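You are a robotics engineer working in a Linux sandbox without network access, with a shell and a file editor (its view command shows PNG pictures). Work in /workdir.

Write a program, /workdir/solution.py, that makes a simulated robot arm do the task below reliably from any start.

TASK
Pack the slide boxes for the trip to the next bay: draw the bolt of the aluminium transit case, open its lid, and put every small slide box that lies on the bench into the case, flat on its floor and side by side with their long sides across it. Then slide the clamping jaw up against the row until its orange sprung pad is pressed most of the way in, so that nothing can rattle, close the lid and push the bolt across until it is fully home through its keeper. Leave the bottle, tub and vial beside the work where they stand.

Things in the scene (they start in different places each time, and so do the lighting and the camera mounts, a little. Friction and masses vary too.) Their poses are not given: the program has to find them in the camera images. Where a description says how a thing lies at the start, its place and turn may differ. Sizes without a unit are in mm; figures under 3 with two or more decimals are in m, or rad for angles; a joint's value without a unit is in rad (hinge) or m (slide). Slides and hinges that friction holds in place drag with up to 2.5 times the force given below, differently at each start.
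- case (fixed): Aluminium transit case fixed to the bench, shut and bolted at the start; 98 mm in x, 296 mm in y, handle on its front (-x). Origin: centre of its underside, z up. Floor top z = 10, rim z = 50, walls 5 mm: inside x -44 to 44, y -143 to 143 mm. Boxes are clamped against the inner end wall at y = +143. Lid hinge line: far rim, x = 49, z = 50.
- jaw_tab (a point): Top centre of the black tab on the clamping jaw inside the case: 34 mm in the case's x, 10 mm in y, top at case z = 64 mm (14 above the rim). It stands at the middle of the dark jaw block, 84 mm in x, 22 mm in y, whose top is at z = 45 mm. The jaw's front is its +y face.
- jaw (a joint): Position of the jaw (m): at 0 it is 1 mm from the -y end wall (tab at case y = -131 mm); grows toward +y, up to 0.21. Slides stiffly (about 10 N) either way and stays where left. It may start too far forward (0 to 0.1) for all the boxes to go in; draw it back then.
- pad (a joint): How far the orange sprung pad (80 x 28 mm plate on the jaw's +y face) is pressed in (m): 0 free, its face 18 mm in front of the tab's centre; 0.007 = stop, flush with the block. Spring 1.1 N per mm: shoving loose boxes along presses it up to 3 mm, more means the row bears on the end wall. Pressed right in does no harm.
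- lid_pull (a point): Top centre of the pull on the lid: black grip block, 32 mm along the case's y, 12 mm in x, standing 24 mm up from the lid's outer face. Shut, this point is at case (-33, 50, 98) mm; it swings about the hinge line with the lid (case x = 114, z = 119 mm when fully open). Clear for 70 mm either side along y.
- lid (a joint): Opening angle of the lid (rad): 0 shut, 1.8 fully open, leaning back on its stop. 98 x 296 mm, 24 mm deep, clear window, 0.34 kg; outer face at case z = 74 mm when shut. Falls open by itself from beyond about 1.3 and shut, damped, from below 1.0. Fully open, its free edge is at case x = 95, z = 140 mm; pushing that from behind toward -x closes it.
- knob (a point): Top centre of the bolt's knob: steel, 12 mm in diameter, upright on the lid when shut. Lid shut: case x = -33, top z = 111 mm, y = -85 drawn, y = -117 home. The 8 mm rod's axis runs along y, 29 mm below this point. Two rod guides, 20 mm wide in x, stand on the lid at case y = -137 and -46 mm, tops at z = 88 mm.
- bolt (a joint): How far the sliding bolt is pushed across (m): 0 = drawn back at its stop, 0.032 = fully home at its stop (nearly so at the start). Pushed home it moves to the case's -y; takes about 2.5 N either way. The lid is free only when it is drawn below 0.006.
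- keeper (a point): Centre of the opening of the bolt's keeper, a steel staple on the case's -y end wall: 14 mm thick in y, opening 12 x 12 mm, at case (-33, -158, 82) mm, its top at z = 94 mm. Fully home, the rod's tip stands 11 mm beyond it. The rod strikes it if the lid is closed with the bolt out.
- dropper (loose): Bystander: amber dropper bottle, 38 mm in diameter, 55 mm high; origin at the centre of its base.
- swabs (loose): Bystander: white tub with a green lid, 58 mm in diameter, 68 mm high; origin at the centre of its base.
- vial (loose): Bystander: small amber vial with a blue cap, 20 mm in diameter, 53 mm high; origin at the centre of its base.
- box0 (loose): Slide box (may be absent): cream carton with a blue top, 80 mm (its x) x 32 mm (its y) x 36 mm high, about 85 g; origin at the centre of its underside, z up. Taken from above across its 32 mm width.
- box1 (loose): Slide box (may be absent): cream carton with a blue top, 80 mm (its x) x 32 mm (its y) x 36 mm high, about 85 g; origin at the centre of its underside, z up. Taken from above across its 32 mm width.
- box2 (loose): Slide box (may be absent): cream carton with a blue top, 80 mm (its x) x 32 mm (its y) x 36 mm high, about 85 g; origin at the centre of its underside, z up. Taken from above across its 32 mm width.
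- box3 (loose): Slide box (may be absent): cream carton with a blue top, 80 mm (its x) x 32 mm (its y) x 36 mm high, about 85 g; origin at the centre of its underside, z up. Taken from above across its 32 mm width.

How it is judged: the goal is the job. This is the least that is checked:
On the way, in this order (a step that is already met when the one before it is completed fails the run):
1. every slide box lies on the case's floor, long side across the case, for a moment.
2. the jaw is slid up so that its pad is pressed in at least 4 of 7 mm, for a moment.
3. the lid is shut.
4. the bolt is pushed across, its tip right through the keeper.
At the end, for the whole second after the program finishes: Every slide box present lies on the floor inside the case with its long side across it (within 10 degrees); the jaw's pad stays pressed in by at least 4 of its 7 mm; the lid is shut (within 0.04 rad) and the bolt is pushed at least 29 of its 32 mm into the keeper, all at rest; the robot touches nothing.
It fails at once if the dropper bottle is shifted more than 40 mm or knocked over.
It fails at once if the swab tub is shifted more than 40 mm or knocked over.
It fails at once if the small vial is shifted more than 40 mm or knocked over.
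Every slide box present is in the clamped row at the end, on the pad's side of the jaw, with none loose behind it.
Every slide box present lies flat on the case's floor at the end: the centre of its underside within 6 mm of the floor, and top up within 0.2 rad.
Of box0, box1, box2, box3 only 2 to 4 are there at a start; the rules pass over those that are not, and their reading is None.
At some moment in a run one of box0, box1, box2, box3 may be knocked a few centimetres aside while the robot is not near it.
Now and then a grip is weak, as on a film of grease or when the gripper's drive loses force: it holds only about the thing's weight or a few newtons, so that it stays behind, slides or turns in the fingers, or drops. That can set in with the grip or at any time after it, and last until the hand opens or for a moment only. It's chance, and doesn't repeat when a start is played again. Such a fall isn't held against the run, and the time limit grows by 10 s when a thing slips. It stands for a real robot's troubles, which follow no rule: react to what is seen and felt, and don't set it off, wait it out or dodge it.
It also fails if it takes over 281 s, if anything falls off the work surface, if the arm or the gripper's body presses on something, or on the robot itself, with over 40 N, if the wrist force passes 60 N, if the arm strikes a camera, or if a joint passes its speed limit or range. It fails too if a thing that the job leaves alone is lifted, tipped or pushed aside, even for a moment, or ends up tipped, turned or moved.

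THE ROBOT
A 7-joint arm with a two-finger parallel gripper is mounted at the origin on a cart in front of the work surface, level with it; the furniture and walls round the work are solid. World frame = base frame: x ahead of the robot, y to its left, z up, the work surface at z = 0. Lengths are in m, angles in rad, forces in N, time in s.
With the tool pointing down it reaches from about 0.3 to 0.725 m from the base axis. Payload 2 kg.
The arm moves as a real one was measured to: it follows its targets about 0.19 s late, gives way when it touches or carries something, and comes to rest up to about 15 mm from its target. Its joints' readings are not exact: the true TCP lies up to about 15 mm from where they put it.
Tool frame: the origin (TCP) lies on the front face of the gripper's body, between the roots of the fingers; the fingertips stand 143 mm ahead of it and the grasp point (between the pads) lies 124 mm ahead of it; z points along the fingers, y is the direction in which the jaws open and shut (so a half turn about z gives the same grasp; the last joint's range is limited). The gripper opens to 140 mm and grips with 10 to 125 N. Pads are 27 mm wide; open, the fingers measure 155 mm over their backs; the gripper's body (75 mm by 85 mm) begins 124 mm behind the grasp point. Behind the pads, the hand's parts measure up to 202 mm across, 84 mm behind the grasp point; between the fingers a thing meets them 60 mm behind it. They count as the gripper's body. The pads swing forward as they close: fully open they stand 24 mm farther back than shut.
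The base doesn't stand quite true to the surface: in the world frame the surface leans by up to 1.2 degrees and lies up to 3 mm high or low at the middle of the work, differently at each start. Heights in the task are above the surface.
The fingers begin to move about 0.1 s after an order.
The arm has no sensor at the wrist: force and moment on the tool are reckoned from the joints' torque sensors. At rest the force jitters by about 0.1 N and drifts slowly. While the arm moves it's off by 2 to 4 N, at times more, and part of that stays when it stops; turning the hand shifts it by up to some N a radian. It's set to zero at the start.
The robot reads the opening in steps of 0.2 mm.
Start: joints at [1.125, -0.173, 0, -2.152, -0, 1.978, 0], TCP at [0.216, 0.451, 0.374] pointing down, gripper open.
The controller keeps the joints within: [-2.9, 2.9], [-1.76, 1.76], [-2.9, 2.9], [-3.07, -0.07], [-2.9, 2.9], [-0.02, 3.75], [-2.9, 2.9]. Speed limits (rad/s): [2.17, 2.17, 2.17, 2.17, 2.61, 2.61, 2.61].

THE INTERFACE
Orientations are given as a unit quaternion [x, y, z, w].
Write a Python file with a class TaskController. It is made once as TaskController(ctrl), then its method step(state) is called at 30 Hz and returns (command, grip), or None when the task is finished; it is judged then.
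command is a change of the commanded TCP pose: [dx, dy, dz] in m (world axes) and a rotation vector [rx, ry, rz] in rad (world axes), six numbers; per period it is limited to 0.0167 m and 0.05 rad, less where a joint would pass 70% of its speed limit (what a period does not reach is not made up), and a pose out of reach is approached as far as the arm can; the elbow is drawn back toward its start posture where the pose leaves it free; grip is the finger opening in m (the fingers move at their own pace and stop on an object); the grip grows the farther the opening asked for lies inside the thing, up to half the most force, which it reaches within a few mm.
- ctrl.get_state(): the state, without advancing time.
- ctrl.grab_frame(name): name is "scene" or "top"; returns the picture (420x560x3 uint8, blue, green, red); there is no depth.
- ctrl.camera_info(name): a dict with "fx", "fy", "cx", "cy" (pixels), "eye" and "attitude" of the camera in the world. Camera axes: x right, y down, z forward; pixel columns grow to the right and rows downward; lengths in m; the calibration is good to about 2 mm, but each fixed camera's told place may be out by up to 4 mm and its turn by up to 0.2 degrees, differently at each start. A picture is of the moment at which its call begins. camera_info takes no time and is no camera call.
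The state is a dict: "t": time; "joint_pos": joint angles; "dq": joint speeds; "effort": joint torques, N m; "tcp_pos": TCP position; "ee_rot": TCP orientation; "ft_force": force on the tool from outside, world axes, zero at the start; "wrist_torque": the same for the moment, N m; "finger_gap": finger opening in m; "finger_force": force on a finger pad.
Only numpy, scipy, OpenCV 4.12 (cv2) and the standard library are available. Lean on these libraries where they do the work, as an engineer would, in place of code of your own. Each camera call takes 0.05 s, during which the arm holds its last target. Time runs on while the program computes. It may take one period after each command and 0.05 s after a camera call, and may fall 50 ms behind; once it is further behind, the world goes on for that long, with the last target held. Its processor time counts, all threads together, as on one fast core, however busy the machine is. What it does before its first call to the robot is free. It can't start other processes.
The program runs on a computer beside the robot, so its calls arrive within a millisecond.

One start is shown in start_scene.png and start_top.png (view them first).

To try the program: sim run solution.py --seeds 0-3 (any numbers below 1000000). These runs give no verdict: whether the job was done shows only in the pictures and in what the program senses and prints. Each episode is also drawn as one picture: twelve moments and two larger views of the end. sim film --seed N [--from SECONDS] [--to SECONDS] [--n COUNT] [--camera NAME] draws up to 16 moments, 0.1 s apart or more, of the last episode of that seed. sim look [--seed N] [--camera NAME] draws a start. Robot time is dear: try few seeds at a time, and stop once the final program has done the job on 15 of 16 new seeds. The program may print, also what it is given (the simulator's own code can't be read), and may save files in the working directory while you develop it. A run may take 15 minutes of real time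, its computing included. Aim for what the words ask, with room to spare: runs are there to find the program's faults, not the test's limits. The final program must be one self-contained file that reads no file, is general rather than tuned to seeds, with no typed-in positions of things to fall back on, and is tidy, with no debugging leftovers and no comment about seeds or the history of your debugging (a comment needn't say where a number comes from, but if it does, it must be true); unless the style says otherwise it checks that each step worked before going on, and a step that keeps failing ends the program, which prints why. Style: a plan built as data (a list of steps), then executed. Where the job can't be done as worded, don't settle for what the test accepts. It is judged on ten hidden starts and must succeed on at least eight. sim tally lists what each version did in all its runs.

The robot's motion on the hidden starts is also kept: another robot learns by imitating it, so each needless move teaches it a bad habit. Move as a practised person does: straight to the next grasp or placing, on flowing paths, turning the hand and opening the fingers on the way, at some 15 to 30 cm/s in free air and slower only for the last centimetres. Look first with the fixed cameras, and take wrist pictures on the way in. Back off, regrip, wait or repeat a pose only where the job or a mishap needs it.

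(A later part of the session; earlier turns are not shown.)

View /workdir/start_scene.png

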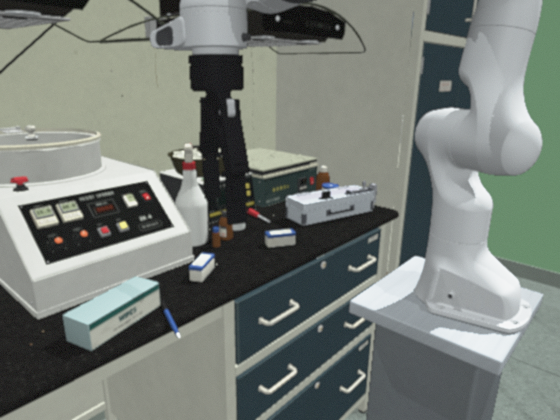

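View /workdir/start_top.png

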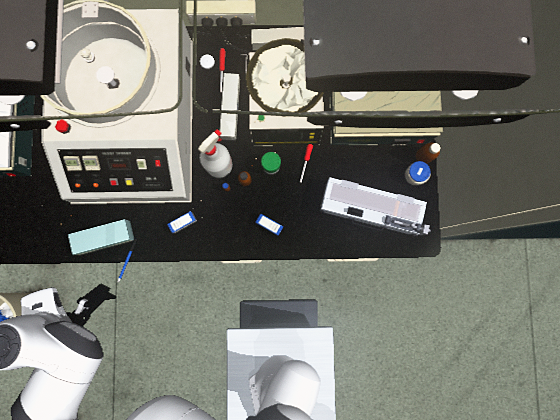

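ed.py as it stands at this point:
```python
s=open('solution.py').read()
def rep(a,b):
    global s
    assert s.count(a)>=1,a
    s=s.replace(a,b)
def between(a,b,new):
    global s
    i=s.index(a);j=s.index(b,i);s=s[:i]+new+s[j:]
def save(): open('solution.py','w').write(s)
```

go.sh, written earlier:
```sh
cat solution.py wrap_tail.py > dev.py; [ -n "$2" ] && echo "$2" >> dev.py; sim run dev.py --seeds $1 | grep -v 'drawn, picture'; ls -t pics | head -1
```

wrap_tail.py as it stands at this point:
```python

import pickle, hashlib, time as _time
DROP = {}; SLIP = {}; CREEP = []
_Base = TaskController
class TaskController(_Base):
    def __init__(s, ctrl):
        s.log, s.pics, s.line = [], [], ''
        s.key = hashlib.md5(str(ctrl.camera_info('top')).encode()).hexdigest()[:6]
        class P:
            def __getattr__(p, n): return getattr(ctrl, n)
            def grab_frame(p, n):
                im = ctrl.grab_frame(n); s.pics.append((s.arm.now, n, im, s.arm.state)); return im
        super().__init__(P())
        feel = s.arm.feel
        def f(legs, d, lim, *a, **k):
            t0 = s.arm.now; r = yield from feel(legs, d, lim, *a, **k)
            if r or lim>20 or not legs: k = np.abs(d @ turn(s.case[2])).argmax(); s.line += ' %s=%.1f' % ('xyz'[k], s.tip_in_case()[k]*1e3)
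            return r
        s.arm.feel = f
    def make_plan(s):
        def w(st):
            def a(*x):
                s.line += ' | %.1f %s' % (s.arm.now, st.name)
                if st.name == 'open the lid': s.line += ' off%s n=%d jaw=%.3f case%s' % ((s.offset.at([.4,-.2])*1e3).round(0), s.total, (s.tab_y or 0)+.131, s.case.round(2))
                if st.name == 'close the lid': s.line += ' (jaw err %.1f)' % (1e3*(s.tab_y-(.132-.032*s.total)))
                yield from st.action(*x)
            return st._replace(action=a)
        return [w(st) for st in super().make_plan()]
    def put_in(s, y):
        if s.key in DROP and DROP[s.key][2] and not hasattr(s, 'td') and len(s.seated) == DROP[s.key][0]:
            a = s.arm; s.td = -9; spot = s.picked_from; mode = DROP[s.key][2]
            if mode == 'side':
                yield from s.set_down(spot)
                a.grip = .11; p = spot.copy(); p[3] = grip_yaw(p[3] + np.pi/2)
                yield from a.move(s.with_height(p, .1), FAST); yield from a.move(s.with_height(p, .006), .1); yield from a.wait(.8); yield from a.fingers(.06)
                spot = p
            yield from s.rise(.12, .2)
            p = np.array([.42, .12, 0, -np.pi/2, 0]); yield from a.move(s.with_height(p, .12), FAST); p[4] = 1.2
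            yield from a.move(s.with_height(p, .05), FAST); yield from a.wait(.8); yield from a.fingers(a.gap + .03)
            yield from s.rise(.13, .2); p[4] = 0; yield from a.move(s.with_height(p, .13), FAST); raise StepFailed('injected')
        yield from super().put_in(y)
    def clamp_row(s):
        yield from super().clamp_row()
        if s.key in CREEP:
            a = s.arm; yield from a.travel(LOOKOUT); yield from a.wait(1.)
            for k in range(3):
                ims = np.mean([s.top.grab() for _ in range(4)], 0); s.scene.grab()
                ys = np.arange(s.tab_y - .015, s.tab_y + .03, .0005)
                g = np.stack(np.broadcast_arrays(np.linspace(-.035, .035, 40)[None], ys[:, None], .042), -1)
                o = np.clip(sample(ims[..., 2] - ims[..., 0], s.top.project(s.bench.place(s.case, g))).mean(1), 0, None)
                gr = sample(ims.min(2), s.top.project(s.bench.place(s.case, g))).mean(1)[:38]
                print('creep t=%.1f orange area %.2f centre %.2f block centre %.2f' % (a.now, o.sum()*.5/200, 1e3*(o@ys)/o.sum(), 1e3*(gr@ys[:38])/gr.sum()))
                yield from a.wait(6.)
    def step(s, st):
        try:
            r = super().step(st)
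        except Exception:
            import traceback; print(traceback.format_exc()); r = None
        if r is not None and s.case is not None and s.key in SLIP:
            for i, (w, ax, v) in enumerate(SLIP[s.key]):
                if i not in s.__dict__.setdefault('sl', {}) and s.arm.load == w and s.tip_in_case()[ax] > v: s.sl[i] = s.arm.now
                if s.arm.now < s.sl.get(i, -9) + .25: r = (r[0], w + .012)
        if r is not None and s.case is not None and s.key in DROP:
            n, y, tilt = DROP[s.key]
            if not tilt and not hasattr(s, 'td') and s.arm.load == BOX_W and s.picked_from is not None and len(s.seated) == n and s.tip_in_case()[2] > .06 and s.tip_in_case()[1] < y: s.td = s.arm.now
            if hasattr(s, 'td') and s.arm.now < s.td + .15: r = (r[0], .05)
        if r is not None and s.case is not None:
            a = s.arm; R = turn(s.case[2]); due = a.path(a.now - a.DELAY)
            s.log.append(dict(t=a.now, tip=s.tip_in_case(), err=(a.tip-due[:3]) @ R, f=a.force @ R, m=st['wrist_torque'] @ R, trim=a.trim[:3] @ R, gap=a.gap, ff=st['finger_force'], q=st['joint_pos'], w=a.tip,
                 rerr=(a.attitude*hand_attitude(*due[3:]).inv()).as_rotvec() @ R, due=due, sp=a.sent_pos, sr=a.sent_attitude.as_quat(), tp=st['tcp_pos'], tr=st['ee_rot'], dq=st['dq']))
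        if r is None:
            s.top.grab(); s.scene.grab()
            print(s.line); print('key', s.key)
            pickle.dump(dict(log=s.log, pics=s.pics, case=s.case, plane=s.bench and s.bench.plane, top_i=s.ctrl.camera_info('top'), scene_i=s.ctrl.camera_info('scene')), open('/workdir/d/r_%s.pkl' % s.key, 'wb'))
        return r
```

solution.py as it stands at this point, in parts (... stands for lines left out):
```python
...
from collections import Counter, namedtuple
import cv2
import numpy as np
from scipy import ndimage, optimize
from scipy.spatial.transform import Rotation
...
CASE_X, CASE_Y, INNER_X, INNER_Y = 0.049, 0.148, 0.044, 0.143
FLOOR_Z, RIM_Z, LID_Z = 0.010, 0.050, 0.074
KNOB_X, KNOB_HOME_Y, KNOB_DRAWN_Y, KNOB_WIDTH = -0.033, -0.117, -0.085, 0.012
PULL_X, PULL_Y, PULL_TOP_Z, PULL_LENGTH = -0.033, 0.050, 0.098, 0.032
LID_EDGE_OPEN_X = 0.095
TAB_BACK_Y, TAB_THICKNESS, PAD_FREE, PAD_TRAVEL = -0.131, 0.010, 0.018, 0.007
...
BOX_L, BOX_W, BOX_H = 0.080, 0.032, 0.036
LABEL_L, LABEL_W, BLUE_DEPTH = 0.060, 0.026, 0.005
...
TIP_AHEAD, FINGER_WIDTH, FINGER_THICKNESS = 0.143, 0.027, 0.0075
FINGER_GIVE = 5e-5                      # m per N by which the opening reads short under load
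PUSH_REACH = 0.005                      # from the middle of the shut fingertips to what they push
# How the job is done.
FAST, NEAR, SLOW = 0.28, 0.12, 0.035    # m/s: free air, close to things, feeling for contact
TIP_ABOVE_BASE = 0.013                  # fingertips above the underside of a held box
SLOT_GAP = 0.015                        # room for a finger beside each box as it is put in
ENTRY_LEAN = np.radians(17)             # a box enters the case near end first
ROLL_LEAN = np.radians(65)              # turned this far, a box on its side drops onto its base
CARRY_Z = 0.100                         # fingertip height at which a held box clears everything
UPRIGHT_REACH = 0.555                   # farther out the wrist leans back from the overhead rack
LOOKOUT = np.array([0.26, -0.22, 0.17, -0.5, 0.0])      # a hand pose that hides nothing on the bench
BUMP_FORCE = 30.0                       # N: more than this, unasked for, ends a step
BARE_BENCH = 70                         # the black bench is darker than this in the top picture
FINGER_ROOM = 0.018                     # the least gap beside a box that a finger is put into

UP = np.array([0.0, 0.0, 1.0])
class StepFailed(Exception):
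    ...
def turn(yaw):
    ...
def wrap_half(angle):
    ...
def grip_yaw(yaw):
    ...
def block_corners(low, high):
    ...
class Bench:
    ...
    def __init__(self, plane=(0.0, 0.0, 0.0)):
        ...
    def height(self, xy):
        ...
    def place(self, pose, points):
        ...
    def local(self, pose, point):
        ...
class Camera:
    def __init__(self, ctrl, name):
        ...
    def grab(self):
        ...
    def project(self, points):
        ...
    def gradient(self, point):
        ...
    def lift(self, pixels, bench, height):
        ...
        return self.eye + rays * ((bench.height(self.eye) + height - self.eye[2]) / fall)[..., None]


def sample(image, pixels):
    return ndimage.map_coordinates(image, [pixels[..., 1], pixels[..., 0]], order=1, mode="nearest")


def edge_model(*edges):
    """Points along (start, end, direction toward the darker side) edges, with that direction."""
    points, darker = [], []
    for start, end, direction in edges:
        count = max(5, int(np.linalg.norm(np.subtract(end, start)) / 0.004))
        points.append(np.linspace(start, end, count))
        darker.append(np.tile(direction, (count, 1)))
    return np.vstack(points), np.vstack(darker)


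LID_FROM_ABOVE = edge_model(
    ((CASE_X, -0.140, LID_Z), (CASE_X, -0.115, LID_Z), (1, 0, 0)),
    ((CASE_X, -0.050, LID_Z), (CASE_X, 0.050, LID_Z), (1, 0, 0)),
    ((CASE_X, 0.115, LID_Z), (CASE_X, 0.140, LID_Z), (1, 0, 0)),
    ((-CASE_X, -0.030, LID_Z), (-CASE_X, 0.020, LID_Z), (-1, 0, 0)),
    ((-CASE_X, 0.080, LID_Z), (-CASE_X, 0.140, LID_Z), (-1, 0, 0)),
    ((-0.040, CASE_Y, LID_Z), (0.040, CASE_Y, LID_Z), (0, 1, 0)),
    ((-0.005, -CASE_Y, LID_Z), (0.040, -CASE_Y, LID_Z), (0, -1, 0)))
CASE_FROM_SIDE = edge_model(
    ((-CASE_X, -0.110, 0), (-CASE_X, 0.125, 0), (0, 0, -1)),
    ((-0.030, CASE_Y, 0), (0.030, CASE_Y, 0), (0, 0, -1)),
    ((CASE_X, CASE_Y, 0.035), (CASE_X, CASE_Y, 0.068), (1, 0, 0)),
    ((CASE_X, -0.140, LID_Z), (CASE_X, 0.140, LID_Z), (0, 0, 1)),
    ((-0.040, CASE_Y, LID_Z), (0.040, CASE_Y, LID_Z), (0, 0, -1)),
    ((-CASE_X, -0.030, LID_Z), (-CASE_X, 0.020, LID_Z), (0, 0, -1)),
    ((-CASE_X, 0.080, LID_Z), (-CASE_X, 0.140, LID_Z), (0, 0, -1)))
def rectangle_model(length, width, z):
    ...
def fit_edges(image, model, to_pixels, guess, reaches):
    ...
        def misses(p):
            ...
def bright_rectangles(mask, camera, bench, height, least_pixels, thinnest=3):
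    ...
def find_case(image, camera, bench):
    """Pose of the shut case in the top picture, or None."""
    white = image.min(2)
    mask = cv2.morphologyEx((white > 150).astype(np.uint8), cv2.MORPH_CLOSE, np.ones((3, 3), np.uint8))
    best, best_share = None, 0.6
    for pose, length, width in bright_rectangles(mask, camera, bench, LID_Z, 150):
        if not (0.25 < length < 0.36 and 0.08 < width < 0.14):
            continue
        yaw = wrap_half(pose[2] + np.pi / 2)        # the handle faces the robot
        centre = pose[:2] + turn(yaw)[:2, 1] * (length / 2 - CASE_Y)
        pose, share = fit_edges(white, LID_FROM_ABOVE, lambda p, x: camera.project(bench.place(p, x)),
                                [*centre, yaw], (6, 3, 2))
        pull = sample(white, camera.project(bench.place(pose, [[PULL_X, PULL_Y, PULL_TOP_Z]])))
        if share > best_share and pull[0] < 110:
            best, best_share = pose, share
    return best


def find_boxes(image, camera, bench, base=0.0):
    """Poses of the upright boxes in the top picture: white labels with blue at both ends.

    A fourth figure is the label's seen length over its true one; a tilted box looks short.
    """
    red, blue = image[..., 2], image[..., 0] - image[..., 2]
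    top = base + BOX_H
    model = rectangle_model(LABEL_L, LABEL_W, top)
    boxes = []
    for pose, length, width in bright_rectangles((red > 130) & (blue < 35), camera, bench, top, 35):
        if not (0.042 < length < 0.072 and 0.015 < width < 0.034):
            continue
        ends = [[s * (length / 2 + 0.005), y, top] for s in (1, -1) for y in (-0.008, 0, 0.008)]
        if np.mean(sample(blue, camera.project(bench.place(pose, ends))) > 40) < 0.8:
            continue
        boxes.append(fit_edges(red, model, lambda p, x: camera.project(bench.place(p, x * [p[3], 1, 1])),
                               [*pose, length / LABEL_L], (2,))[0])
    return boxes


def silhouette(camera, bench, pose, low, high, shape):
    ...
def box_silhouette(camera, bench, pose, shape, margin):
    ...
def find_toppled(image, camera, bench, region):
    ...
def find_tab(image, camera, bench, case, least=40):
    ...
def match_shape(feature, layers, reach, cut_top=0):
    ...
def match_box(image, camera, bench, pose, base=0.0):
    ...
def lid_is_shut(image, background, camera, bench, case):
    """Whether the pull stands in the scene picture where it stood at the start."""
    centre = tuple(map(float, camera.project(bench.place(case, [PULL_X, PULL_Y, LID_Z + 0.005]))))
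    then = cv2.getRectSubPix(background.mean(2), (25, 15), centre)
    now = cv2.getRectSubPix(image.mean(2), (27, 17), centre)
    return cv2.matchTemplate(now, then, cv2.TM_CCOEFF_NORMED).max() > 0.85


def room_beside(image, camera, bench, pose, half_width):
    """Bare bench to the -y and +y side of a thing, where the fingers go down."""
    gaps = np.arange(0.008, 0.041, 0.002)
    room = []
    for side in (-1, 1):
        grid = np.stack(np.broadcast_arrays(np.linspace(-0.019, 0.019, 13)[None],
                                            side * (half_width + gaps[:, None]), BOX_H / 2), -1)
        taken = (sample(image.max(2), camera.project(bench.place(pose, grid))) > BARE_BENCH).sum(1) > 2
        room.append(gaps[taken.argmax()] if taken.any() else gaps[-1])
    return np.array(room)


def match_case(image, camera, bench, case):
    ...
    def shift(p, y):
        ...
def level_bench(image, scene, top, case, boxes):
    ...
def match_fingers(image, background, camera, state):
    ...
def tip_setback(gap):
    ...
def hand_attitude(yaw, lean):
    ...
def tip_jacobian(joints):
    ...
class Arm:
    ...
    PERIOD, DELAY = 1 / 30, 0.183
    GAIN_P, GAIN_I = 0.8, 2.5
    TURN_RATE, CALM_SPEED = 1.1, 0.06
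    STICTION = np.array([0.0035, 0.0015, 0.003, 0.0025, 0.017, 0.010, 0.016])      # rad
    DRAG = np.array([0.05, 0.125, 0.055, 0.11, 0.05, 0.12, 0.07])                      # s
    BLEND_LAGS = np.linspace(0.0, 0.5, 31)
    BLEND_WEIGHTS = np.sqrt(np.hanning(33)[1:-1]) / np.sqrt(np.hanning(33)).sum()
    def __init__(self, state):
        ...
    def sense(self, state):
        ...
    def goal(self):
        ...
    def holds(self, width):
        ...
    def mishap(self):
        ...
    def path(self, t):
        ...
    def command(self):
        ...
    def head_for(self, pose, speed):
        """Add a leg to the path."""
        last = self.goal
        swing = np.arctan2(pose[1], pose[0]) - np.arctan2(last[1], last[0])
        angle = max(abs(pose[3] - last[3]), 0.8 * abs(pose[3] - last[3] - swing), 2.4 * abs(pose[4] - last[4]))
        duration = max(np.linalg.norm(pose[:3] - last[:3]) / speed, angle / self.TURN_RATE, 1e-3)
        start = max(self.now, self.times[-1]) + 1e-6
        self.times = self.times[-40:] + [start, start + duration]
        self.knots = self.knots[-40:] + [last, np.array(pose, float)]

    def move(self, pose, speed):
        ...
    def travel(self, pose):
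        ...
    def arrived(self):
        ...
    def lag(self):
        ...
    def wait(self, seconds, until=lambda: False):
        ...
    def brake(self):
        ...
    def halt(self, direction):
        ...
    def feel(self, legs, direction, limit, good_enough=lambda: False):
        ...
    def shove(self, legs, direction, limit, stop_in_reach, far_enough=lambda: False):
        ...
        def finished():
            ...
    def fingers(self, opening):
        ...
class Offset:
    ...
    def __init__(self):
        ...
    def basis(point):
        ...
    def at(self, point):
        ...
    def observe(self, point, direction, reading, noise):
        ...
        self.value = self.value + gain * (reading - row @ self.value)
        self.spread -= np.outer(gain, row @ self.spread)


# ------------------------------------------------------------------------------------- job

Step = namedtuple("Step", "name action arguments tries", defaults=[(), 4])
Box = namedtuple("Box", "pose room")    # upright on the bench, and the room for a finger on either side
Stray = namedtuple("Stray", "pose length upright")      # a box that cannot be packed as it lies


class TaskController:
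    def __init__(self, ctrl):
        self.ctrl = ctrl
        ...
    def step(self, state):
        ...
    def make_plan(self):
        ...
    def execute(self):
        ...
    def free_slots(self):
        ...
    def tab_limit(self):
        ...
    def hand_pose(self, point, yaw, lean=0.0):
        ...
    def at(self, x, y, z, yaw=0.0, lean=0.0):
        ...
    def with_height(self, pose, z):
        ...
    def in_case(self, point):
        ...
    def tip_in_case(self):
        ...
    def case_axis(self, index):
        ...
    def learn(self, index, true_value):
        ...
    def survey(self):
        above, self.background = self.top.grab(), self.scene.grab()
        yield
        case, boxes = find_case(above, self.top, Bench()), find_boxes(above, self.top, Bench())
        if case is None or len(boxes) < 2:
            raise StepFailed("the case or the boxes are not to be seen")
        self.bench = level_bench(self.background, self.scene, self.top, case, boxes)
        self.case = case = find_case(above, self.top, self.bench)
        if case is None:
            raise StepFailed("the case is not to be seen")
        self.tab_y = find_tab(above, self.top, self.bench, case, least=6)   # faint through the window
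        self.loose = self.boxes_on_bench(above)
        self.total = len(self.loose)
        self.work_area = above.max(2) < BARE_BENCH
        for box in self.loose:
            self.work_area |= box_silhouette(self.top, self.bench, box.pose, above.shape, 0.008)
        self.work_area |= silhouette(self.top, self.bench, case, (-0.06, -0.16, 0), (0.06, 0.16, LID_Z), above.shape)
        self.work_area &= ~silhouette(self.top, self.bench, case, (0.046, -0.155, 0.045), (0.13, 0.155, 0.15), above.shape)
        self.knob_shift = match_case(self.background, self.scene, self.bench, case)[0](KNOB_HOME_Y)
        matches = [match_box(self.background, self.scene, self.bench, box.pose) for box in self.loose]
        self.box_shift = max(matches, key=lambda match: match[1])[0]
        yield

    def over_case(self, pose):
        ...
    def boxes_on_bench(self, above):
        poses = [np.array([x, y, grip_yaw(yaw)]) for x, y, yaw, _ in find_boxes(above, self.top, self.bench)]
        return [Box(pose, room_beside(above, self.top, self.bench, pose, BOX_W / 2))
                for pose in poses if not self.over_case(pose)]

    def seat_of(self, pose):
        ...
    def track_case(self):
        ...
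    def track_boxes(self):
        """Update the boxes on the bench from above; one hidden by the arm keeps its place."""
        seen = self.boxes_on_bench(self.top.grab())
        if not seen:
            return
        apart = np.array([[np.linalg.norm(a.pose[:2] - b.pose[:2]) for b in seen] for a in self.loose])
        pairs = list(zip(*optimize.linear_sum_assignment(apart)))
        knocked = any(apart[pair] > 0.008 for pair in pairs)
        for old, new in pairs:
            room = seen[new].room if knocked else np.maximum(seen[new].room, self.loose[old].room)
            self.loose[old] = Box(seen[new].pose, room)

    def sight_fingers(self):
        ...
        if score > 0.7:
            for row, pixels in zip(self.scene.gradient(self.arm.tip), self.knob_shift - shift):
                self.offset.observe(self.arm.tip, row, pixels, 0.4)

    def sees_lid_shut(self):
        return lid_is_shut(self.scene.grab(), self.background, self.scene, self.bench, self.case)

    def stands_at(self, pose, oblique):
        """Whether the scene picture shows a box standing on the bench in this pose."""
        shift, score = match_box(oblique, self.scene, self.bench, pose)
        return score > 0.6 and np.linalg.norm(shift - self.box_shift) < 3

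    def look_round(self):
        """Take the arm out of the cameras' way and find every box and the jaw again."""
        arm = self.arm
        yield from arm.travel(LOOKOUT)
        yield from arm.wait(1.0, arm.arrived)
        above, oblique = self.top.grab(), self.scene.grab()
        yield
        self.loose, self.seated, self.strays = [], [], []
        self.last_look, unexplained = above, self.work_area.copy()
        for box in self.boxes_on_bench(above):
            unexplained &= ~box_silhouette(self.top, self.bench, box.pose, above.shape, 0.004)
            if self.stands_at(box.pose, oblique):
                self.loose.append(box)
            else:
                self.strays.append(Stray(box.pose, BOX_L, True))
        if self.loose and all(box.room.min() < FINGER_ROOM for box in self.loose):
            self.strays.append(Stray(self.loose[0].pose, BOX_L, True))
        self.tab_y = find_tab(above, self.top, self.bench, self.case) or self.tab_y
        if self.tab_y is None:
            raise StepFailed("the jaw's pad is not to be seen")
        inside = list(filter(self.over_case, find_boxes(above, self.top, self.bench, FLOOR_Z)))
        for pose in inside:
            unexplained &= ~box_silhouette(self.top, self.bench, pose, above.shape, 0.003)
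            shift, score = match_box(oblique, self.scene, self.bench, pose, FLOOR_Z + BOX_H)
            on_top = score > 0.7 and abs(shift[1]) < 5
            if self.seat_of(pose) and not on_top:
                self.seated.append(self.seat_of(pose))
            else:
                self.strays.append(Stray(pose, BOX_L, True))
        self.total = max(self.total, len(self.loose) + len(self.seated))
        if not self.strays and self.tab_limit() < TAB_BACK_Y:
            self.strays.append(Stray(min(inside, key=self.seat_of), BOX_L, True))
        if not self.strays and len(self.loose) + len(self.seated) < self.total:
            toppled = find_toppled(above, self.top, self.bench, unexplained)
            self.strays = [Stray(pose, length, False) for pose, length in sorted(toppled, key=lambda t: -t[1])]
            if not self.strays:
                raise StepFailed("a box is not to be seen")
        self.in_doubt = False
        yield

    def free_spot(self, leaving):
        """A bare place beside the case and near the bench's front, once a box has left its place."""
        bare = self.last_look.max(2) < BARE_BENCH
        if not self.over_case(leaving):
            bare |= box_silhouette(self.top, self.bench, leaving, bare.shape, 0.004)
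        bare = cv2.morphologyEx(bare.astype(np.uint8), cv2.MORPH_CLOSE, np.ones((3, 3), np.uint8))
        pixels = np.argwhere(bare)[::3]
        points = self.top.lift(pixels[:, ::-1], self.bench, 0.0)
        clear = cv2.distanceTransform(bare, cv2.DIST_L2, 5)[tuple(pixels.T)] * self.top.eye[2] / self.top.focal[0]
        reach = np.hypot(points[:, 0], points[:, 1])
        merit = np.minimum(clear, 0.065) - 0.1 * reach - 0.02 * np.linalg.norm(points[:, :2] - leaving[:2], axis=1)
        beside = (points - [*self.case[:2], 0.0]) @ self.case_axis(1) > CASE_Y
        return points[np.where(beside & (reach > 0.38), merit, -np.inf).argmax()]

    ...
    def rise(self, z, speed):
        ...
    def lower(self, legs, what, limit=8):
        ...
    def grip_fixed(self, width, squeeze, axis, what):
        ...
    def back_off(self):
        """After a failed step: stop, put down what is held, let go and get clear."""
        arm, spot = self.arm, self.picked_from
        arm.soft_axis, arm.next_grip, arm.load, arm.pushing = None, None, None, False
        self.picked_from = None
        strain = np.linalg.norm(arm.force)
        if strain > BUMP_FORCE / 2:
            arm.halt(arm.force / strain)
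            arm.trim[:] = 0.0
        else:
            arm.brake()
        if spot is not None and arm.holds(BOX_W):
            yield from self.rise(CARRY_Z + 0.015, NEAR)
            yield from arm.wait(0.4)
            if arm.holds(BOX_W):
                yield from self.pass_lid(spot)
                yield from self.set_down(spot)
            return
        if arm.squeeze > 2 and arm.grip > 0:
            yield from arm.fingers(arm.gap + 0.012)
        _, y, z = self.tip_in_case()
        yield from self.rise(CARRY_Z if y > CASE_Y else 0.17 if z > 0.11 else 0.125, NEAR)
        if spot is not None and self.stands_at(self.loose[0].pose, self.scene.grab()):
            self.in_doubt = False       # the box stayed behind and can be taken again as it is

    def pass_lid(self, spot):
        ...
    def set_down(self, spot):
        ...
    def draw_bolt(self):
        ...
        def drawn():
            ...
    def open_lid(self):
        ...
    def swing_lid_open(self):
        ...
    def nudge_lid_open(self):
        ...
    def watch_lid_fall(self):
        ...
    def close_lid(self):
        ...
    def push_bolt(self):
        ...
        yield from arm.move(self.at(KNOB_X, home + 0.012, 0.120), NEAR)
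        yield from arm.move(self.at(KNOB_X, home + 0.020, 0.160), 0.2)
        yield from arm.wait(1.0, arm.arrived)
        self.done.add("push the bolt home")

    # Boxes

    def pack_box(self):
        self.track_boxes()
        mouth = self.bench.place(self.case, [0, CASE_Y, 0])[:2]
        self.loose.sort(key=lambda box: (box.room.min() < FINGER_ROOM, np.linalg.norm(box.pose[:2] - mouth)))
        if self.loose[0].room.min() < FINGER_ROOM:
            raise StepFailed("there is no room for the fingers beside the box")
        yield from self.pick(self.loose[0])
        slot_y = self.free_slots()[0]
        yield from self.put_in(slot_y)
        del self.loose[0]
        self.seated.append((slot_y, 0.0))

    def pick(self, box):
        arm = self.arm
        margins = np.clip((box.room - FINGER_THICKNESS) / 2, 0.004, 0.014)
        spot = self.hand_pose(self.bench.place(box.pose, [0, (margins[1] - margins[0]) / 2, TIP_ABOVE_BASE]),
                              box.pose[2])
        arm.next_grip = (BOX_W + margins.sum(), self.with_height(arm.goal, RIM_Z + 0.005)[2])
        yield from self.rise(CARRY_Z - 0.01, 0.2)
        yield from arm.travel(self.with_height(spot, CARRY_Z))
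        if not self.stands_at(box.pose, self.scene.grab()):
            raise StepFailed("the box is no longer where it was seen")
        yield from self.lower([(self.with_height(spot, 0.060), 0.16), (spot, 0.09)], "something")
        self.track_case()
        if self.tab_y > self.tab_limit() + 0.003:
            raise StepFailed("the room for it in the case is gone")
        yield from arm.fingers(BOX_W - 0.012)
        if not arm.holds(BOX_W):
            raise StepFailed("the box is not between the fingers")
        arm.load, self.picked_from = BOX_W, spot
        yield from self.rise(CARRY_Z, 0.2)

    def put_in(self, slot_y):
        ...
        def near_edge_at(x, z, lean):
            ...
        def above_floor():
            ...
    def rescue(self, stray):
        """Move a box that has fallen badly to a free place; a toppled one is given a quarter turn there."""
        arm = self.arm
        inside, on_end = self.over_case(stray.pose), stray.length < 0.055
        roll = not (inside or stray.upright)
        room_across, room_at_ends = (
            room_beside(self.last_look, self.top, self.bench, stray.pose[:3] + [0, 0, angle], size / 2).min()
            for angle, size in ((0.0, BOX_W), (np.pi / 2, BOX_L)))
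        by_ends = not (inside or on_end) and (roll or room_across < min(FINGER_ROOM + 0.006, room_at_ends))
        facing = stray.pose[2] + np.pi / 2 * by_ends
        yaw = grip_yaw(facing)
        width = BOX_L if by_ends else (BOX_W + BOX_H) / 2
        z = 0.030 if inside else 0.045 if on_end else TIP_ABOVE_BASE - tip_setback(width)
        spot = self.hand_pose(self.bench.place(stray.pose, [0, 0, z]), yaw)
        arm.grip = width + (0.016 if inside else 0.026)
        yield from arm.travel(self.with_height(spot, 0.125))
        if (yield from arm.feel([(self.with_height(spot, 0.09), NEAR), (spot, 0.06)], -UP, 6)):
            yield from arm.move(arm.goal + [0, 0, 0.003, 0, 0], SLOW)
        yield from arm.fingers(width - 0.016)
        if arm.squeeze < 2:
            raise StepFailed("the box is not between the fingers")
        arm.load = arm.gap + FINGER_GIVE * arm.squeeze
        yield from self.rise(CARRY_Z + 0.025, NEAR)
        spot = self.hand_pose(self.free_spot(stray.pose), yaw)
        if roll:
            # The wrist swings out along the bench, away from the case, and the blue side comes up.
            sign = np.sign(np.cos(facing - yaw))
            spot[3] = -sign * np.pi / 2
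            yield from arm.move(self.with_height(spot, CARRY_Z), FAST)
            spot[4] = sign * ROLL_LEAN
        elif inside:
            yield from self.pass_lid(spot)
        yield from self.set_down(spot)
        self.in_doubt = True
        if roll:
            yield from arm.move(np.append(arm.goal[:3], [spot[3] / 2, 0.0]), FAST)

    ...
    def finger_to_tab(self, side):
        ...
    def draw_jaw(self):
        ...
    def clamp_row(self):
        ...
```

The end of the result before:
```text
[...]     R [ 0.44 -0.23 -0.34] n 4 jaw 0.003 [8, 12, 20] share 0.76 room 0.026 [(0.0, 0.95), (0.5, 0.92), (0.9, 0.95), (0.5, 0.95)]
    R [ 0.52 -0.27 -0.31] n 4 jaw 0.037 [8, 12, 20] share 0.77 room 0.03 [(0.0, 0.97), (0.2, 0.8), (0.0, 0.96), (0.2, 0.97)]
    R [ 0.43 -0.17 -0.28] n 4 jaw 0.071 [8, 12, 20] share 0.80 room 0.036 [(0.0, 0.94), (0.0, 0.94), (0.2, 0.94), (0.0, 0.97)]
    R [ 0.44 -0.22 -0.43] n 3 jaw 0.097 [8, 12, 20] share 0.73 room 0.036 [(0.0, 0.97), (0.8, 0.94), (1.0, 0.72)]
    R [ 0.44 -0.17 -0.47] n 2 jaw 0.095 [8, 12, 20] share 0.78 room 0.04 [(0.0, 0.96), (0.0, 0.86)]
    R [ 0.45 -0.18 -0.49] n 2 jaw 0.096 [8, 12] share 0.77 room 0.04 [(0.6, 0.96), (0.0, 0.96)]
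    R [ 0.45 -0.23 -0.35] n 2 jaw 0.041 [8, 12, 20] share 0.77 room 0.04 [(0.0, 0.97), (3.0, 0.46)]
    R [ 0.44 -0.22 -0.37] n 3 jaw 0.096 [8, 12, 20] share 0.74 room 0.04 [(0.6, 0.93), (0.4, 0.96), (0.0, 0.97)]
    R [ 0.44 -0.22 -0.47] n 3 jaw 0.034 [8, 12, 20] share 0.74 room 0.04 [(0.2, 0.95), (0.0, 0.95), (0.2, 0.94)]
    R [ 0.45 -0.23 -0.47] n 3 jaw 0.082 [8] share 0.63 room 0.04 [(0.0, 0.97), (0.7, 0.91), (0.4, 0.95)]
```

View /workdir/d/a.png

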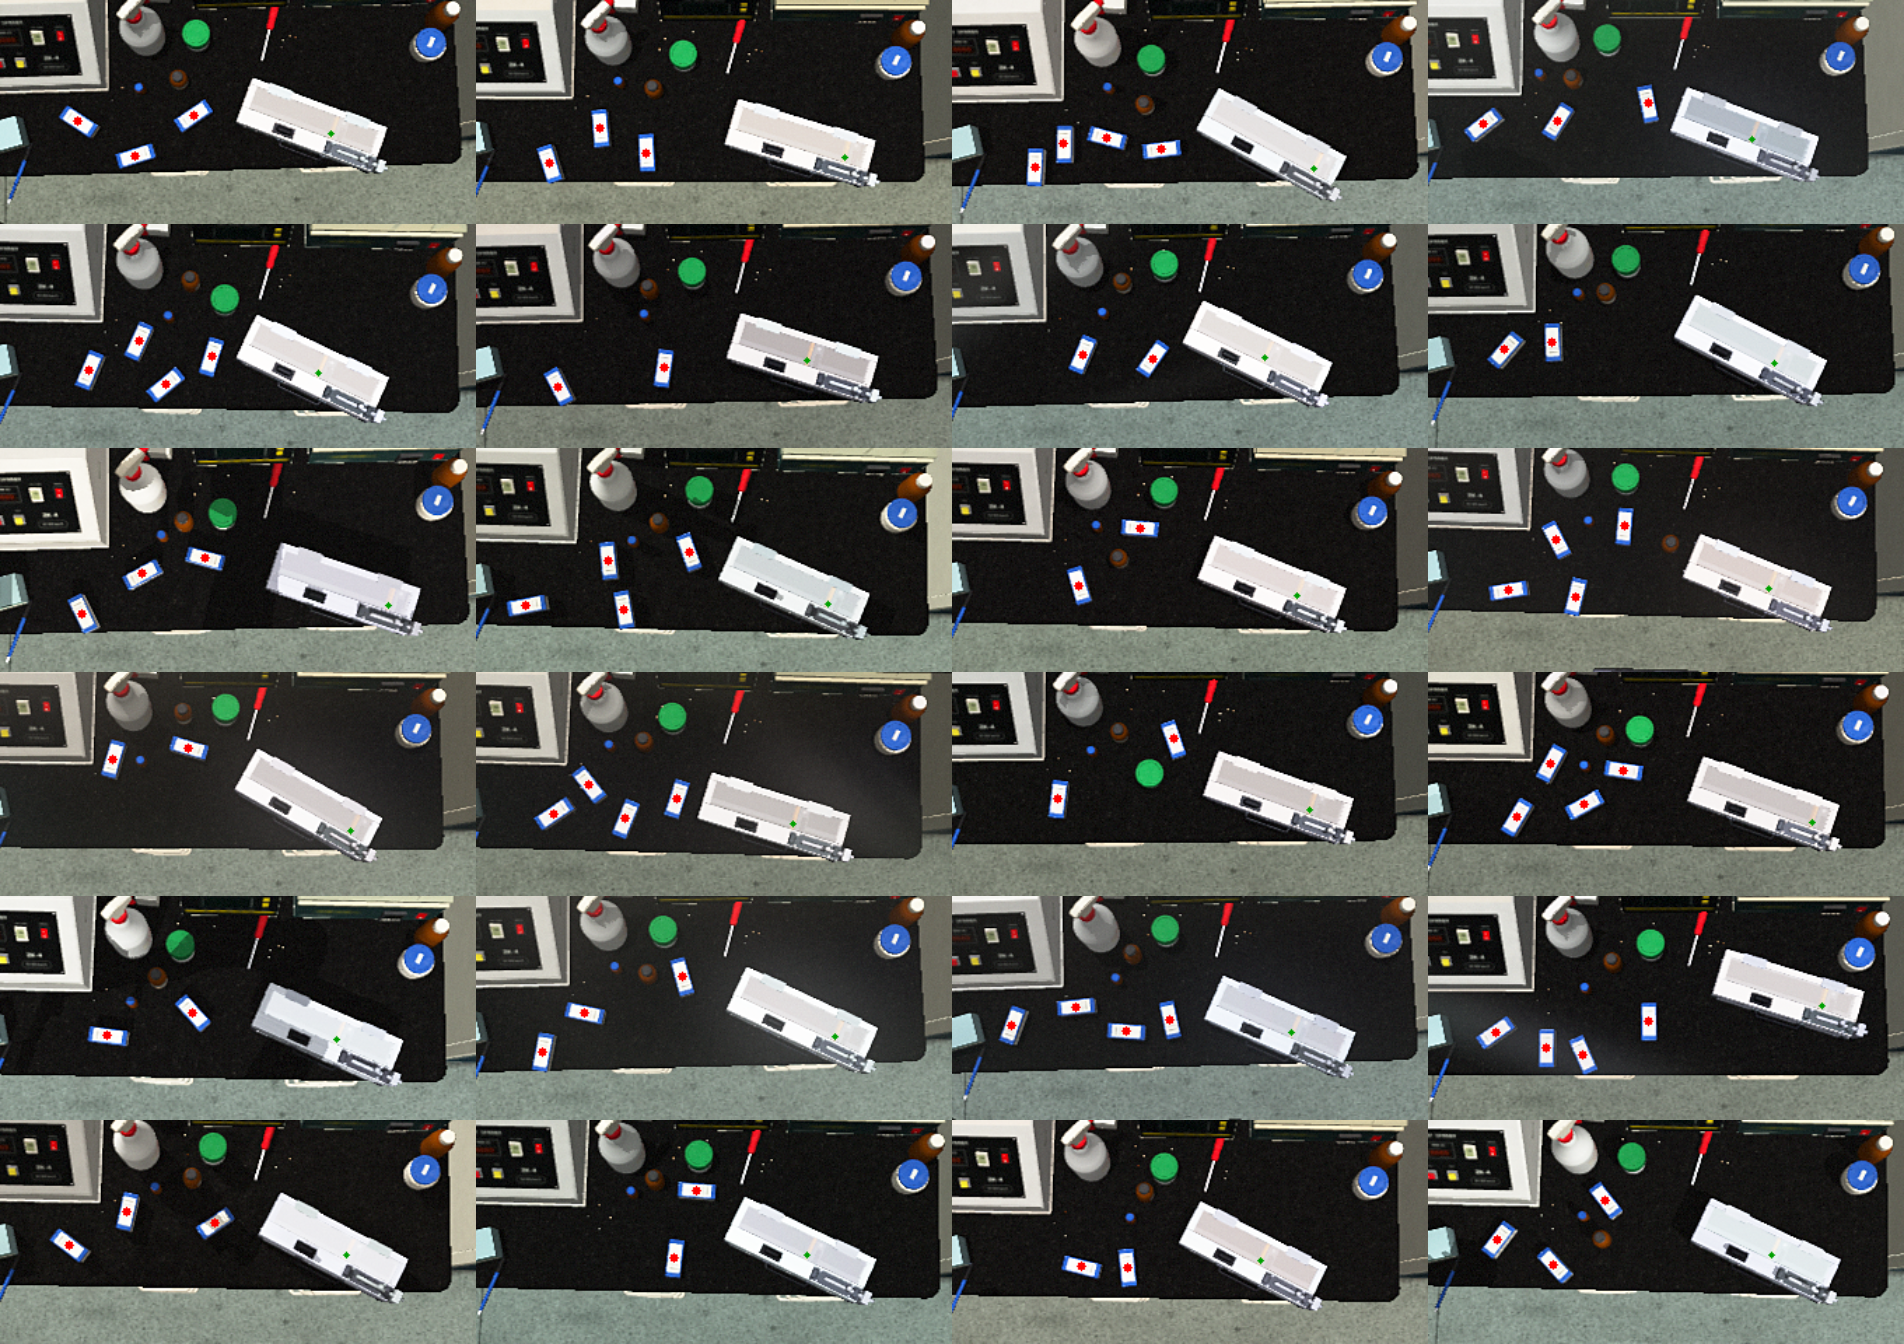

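```bash
cd /workdir; python3 - <<'E'
from ed import *
import re,ed
ed.s=re.sub(r"BARE_BENCH = 70.*\n","",ed.s)
rep('''def edge_model(''','''def standing_out(channel):
    """How much brighter each pixel is than the broad surface round it, whatever the glare or shade."""
    return cv2.morphologyEx(cv2.medianBlur(channel.astype(np.uint8), 3), cv2.MORPH_TOPHAT, np.ones((45, 45), np.uint8))


def clutter(image):
    """Mask of the things in the top picture."""
    return standing_out(image.max(2)) > 32


def bare_bench(image):
    return ~clutter(image) & (image.max(2) < 90)


def edge_model(''')
between("    mask = cv2.morphologyEx((white > 150)","def find_boxes",'''    for mask in (white > 150, standing_out(white) > 70):
        mask = cv2.morphologyEx(mask.astype(np.uint8), cv2.MORPH_CLOSE, np.ones((3, 3), np.uint8))
        for pose, length, width in bright_rectangles(mask, camera, bench, LID_Z, 150):
            if not (0.28 < length < 0.36 and 0.08 < width < 0.14):
                continue
            yaw = wrap_half(pose[2] + np.pi / 2)        # the handle faces the robot
            centre = pose[:2] + turn(yaw)[:2, 1] * (length / 2 - CASE_Y)
            pose, share = fit_edges(white, LID_FROM_ABOVE, lambda p, x: camera.project(bench.place(p, x)),
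                                    [*centre, yaw], (6, 3, 2))
            pull = sample(white, camera.project(bench.place(pose, [[PULL_X, PULL_Y, PULL_TOP_Z]])))
            if share > 0.7 and pull[0] < 110:
                return pose
    return None


''')
rep("(red > 130)","(red > 115)")
rep("def room_beside(image, camera","def room_beside(things, camera")
rep('''"""Bare bench to the -y and +y side of a thing, where the fingers go down."""''','''"""Distance to the nearest of the masked things on a box's -y and +y side, where the fingers go down."""''')
rep("(sample(image.max(2), camera.project(bench.place(pose, grid))) > BARE_BENCH).sum(1) > 2","(sample(things.astype(np.float32), camera.project(bench.place(pose, grid))) > 0.5).sum(1) > 1")
rep("self.work_area = above.max(2) < BARE_BENCH","self.work_area = bare_bench(above)")
rep("bare = self.last_look.max(2) < BARE_BENCH","bare = bare_bench(self.last_look)")
rep("room_beside(self.last_look,","room_beside(clutter(self.last_look),")
rep('''        return [Box(pose, room_beside(above, self.top, self.bench, pose, BOX_W / 2))''','''        things = clutter(above)
        return [Box(pose, room_beside(things, self.top, self.bench, pose, BOX_W / 2))''')
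rep('''Box = namedtuple("Box", "pose room")    # upright on the bench, and the room for a finger on either side''','''# A box upright on the bench: the room for a finger on either side, and whether the scene camera sees it.
Box = namedtuple("Box", "pose room in_view", defaults=[True])''')
rep('''        seen = self.boxes_on_bench(self.top.grab())
        if not seen:
            return
''','''        seen = self.boxes_on_bench(self.top.grab())
        if not seen:
            return
''')
between("    def pack_box(self):","        slot_y = self.free_slots()[0]",'''    def pack_box(self):
        seen = self.track_boxes()
        mouth = self.bench.place(self.case, [0, CASE_Y, 0])[:2]
        self.loose.sort(key=lambda box: (box.room.min() < FINGER_ROOM, np.linalg.norm(box.pose[:2] - mouth)))
        box = self.loose[0]
        if box.room.min() < FINGER_ROOM:
            raise StepFailed("there is no room for the fingers beside the box")
        hidden = any(box.pose is pose for pose in seen) and not self.stands_at(box.pose, self.scene.grab(), 0.75)
        yield from self.pick(box, watch=not hidden)
''')
rep('''# A box upright on the bench: the room for a finger on either side, and whether the scene camera sees it.
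Box = namedtuple("Box", "pose room in_view", defaults=[True])''','''Box = namedtuple("Box", "pose room")    # upright on the bench, and the room for a finger on either side''')
rep('''one hidden by the arm keeps its place."""
        seen = self.boxes_on_bench(self.top.grab())
        if not seen:
            return
''','''returns the poses seen. One hidden by the arm keeps its place."""
        seen = self.boxes_on_bench(self.top.grab())
        if not seen:
            return []
''')
rep('''            self.loose[old] = Box(seen[new].pose, room)
''','''            self.loose[old] = Box(seen[new].pose, room)
        return [box.pose for box in seen]
''')
rep("def stands_at(self, pose, oblique):","def stands_at(self, pose, oblique, least_score=0.55):");rep("return score > 0.6 and np.linalg","return score > least_score and np.linalg")
rep('''    def pick(self, box):
''','''    def pick(self, box, watch):
        """Take a box from the bench; with `watch`, the scene camera checks on the way that it has not moved."""
''')
rep("        if not self.stands_at(box.pose, self.scene.grab()):","        if watch and not self.stands_at(box.pose, self.scene.grab()):")
rep("self.stands_at(self.loose[0].pose, self.scene.grab()):","self.stands_at(self.loose[0].pose, self.scene.grab(), 0.8):")
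rep('''            if self.stands_at(box.pose, oblique):
                self.loose.append(box)
            else:
                self.strays.append(Stray(box.pose, BOX_L, True))
''','''            shift, score = match_box(oblique, self.scene, self.bench, box.pose)
            if score > 0.65 and shift[1] < -3:      # it is propped up on something
                self.strays.append(Stray(box.pose, BOX_L, True))
            else:
                self.loose.append(box)
''')
rep("np.clip((box.room - FINGER_THICKNESS) / 2, 0.004, 0.014)","np.clip(0.45 * (box.room - FINGER_THICKNESS), 0.004, 0.014)")
rep("CARRY_Z = 0.100","CARRY_Z = 0.108");rep("1.1, 0.06","1.25, 0.06");rep("0.8 * abs(pose[3]","0.85 * abs(pose[3]");rep("2.4 * abs(pose[4]","2.7 * abs(pose[4]")
rep("self.rise(CARRY_Z - 0.01, 0.2)","self.rise(CARRY_Z - 0.015, 0.2)")
save()
E
python3 - <<'E'
import pickle,glob,cv2,numpy as np,solution as S,time
class C:
    def __init__(s,d): s.d=d
    def camera_info(s,n): return s.d
o=[]
for f in glob.glob('d/v_*.pkl'):
    a,b,ti,si,case,pl,L,tab=pickle.load(open(f,'rb'));T=S.Camera(C(ti),'top');B=S.Bench(pl);a=a.astype(np.float32)
    t=time.process_time();m=S.clutter(a);P=S.find_boxes(a,T,B);r=[(S.room_beside(m,T,B,p,.016)*1e3).min().round() for p in P];t=time.process_time()-t
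    c2=S.find_case(np.where(a.min(2,keepdims=True)>0,a*.55,a),T,B)
    print(f,len(L),*r,'%.3f'%t,np.abs(S.find_case(a,T,B)-case).max().round(4),None if c2 is None else np.abs(c2-case).max().round(4))
    a[S.bare_bench(a)]=(0,70,0);a[m]=a[m]*.5+(0,0,120);o.append(cv2.resize(a[130:290,120:460].astype(np.uint8),None,fx=1.4,fy=1.4))
cv2.imwrite('d/a.png',np.vstack([np.hstack(o[i:i+4]) for i in range(8,24,4)]))
E
```

View /workdir/d/a.png

```text
d/v_9993de.pkl 3 20.0 40.0 40.0 0.029 0.0001 0.0001
d/v_1954ad.pkl 3 40.0 40.0 40.0 0.024 0.0001 0.0
d/v_12047c.pkl 4 26.0 40.0 26.0 40.0 0.027 0.0003 0.0003
d/v_327ad1.pkl 3 40.0 40.0 40.0 0.026 0.0002 0.0002
d/v_027e3b.pkl 4 36.0 40.0 36.0 40.0 0.031 0.0001 0.0
d/v_3dc3d8.pkl 2 40.0 40.0 0.024 0.0002 0.0002
d/v_6ca81f.pkl 2 40.0 40.0 0.024 0.0001 0.0
d/v_187d81.pkl 2 40.0 40.0 0.025 0.0001 0.486
d/v_d28654.pkl 3 40.0 40.0 40.0 0.024 0.0001 0.0001
d/v_f13bfb.pkl 4 40.0 40.0 40.0 40.0 0.027 0.0002 0.0002
d/v_f89fe6.pkl 2 40.0 40.0 0.022 0.0 0.0
d/v_ab7977.pkl 4 40.0 40.0 40.0 40.0 0.027 0.0 0.0
d/v_c7daa6.pkl 2 26.0 40.0 0.021 0.0002 0.0002
d/v_7373a1.pkl 4 40.0 40.0 36.0 38.0 0.030 0.0 0.3229
d/v_0c4326.pkl 2 40.0 40.0 0.025 0.0001 0.3527
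d/v_d6b496.pkl 4 40.0 40.0 40.0 26.0 0.030 0.0002 0.3363
d/v_4a0761.pkl 2 40.0 40.0 0.022 0.0001 0.0002
d/v_a00982.pkl 3 40.0 40.0 40.0 0.024 0.0 0.0
d/v_a00546.pkl 4 40.0 40.0 40.0 40.0 0.031 0.0002 0.0002
d/v_0d3833.pkl 4 40.0 30.0 40.0 40.0 0.030 0.0002 0.0002
d/v_a645a9.pkl 3 40.0 40.0 40.0 0.023 0.0003 0.0003
d/v_e537c1.pkl 2 40.0 26.0 0.024 0.0 0.0
d/v_1b1d42.pkl 2 40.0 40.0 0.021 0.0001 0.0
d/v_0277d6.pkl 3 40.0 40.0 34.0 0.025 0.0001 0.0003
```

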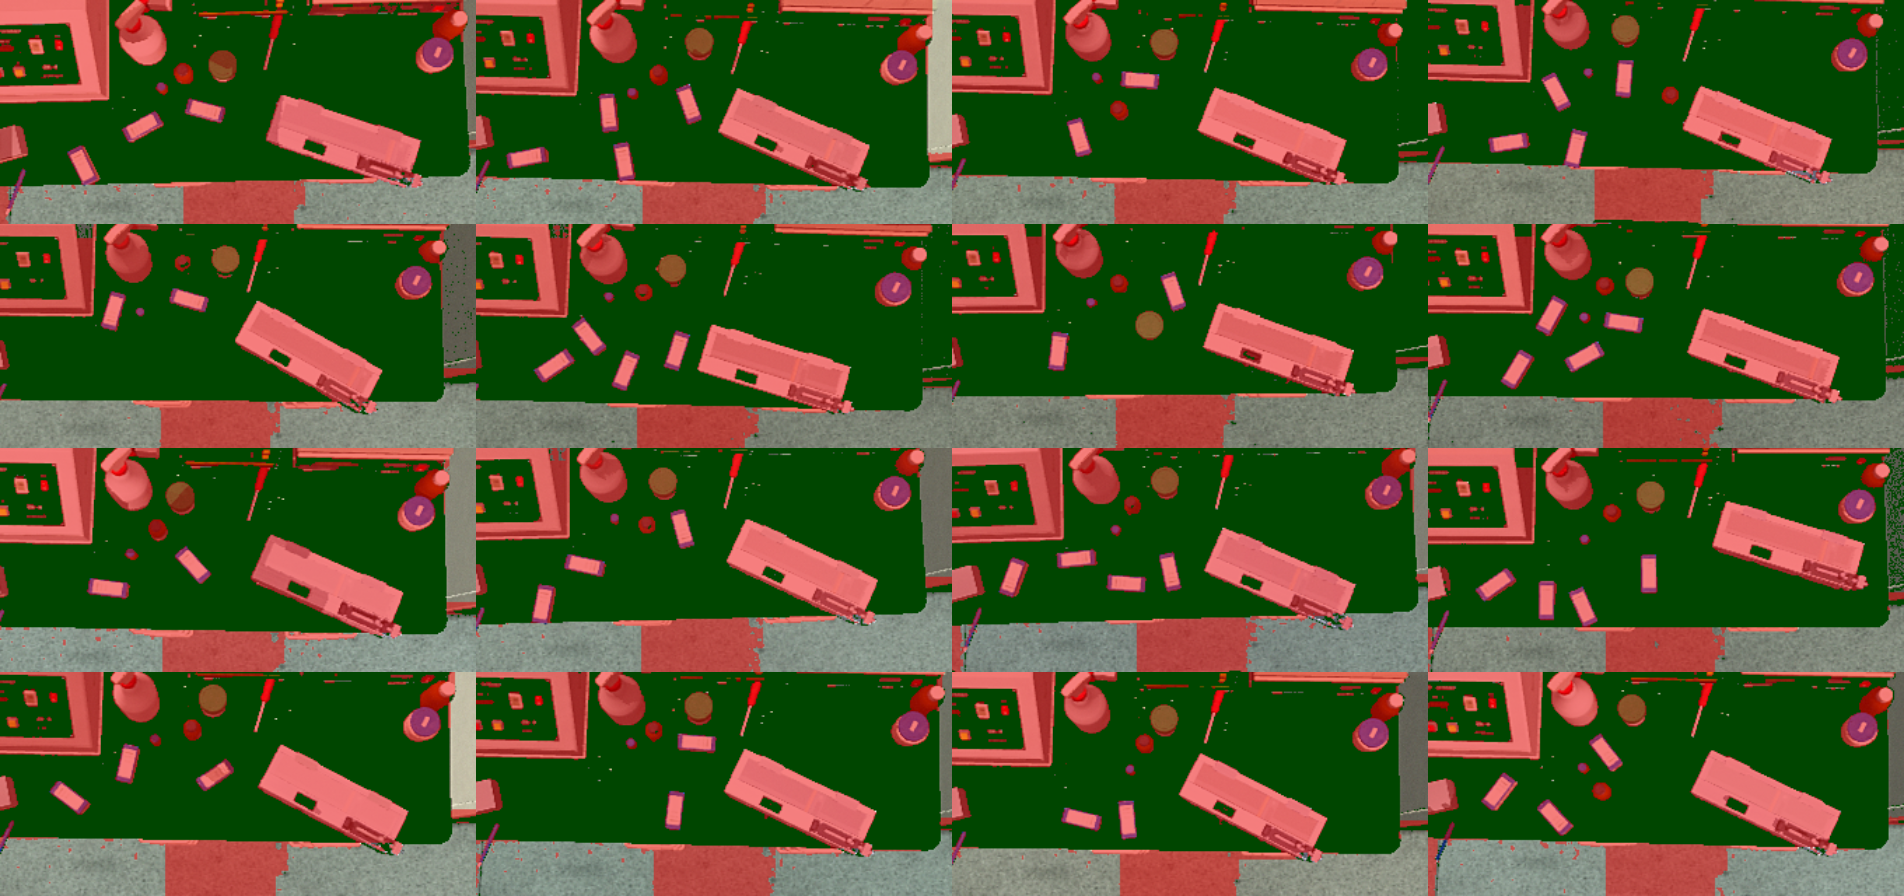

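```bash
cd /workdir; python3 - <<'E'
from ed import *
rep('''            pull = sample(white, camera.project(bench.place(pose, [[PULL_X, PULL_Y, PULL_TOP_Z]])))
            if share > 0.7 and pull[0] < 110:''','''            marks = [[PULL_X, PULL_Y, PULL_TOP_Z], [PULL_X, PULL_Y - 0.05, LID_Z], [PULL_X, PULL_Y + 0.05, LID_Z]]
            pull, *lid = sample(white, camera.project(bench.place(pose, marks)))
            if share > 0.7 and pull < 0.5 * min(lid):''')
rep('''    return standing_out(image.max(2)) > 32''','''    amber = cv2.blur(image[..., 2] - image[..., 0], (3, 3)) > 25
    return (standing_out(image.max(2)) > 32) | amber''')
save()
s=open('wrap_tail.py').read()
s=s.replace("            print(s.line); print('key', s.key)","""            a, b = s.pics[0][2].astype(int), s.pics[-2][2].astype(int)
            def cen(im, f, box):
                m = f(im) & box; return np.argwhere(m).mean(0) if m.sum() else np.zeros(2)
            P = s.top.lift(np.stack(np.meshgrid(np.arange(560), np.arange(420)), -1), s.bench, .05)
            reg = (P[..., 0] > .4) & (P[..., 0] < .69) & (P[..., 1] > -.07) & (P[..., 1] < .26)
            for bx in find_boxes(a.astype(np.float32), s.top, s.bench): reg &= ~box_silhouette(s.top, s.bench, bx, a.shape, .008)
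            reg &= ~silhouette(s.top, s.bench, s.case, (-.06, -.16, 0), (.06, .16, .08), a.shape)
            dif = cv2.blur(np.abs(cv2.blur((a - b).astype(np.float32), (2, 2))).max(2), (2, 2))
            print(s.line); print('key', s.key, 'changed px near bystanders', int(((dif > 30) & reg).sum()))""")
open('wrap_tail.py','w').write(s)
E
sh go.sh 100,115,120,112
```

```text
seed 100: ran (55.59 s, 0.16 s of it while the program computed)
  peaks (forces smoothed over 0.04 s; joint_speed as a share of its limit): {'wrist_N': 30.5, 'joint_speed': 0.56}
  printed:
    20.4 s, pack box 2: there is no room for the fingers beside the box
    Done: the boxes are clamped and the case is shut and bolted.
     | 0.0 survey the bench | 0.2 draw the bolt y=-84.1 | 6.7 open the lid off[ 3. -2. -3.] n=2 jaw=0.009 case[ 0.45 -0.2  -0.51] | 12.0 pack box 1 x=-8.4 z=22.0 | 20.4 pack box 2 | 20.8 find the boxes and the jaw | 22.7 put a stray box right z=9.2 | 31.7 find the boxes and the jaw | 33.8 pack box 2 x=-9.1 z=22.7 | 42.3 clamp the row y=58.7 | 47.8 close the lid (jaw err 0.7) | 50.9 push the bolt home y=-105.5
    key c632a6 changed px near bystanders 0
seed 115: ran (60.83 s, 0.21 s of it while the program computed)
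  peaks (forces smoothed over 0.04 s; joint_speed as a share of its limit): {'wrist_N': 29.74, 'joint_speed': 0.57}
  printed:
    Done: the boxes are clamped and the case is shut and bolted.
     | 0.0 survey the bench | 0.3 draw the bolt | 7.1 open the lid off[ 3. -9. -3.] n=4 jaw=0.038 case[ 0.52 -0.27 -0.31] | 12.4 pack box 1 x=-1.0 z=23.8 | 19.6 pack box 2 x=-6.1 z=21.7 | 28.3 pack box 3 x=-5.7 z=20.4 | 37.8 pack box 4 x=-1.6 z=20.2 | 48.3 clamp the row y=-3.9 | 52.6 close the lid (jaw err 2.1) | 55.7 push the bolt home y=-105.7
    key 3e4388 changed px near bystanders 0
seed 120: ran (41.43 s, 0.17 s of it while the program computed)
  peaks (forces smoothed over 0.04 s; joint_speed as a share of its limit): {'wrist_N': 28.2, 'joint_speed': 0.58}
  printed:
    Done: the boxes are clamped and the case is shut and bolted.
     | 0.0 survey the bench | 0.3 draw the bolt y=-83.7 | 6.9 open the lid off[ 2. -4. -4.] n=2 jaw=0.040 case[ 0.45 -0.23 -0.35] | 12.2 pack box 1 x=-7.6 z=23.6 | 19.5 pack box 2 x=-8.1 z=20.5 | 28.2 clamp the row y=58.3 | 33.3 close the lid (jaw err 0.3) | 36.4 push the bolt home y=-105.9
    key c5a81e changed px near bystanders 0
seed 112: ran (58.47 s, 0.22 s of it while the program computed)
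  peaks (forces smoothed over 0.04 s; joint_speed as a share of its limit): {'wrist_N': 24.05, 'joint_speed': 0.55}
  printed:
    Done: the boxes are clamped and the case is shut and bolted.
     | 0.0 survey the bench | 0.3 draw the bolt | 6.6 open the lid off[ 3. -8. -4.] n=4 jaw=0.011 case[ 0.43 -0.17 -0.52] | 11.9 pack box 1 x=-3.8 z=24.4 | 19.2 pack box 2 x=-9.0 z=23.0 | 27.9 pack box 3 x=-4.4 z=21.0 | 36.6 pack box 4 x=-3.9 z=20.2 | 46.1 clamp the row y=-4.9 | 50.3 close the lid (jaw err 1.1) | 53.4 push the bolt home y=-106.1
    key 4b7512 changed px near bystanders 0
4 run
film_68_120.png
```

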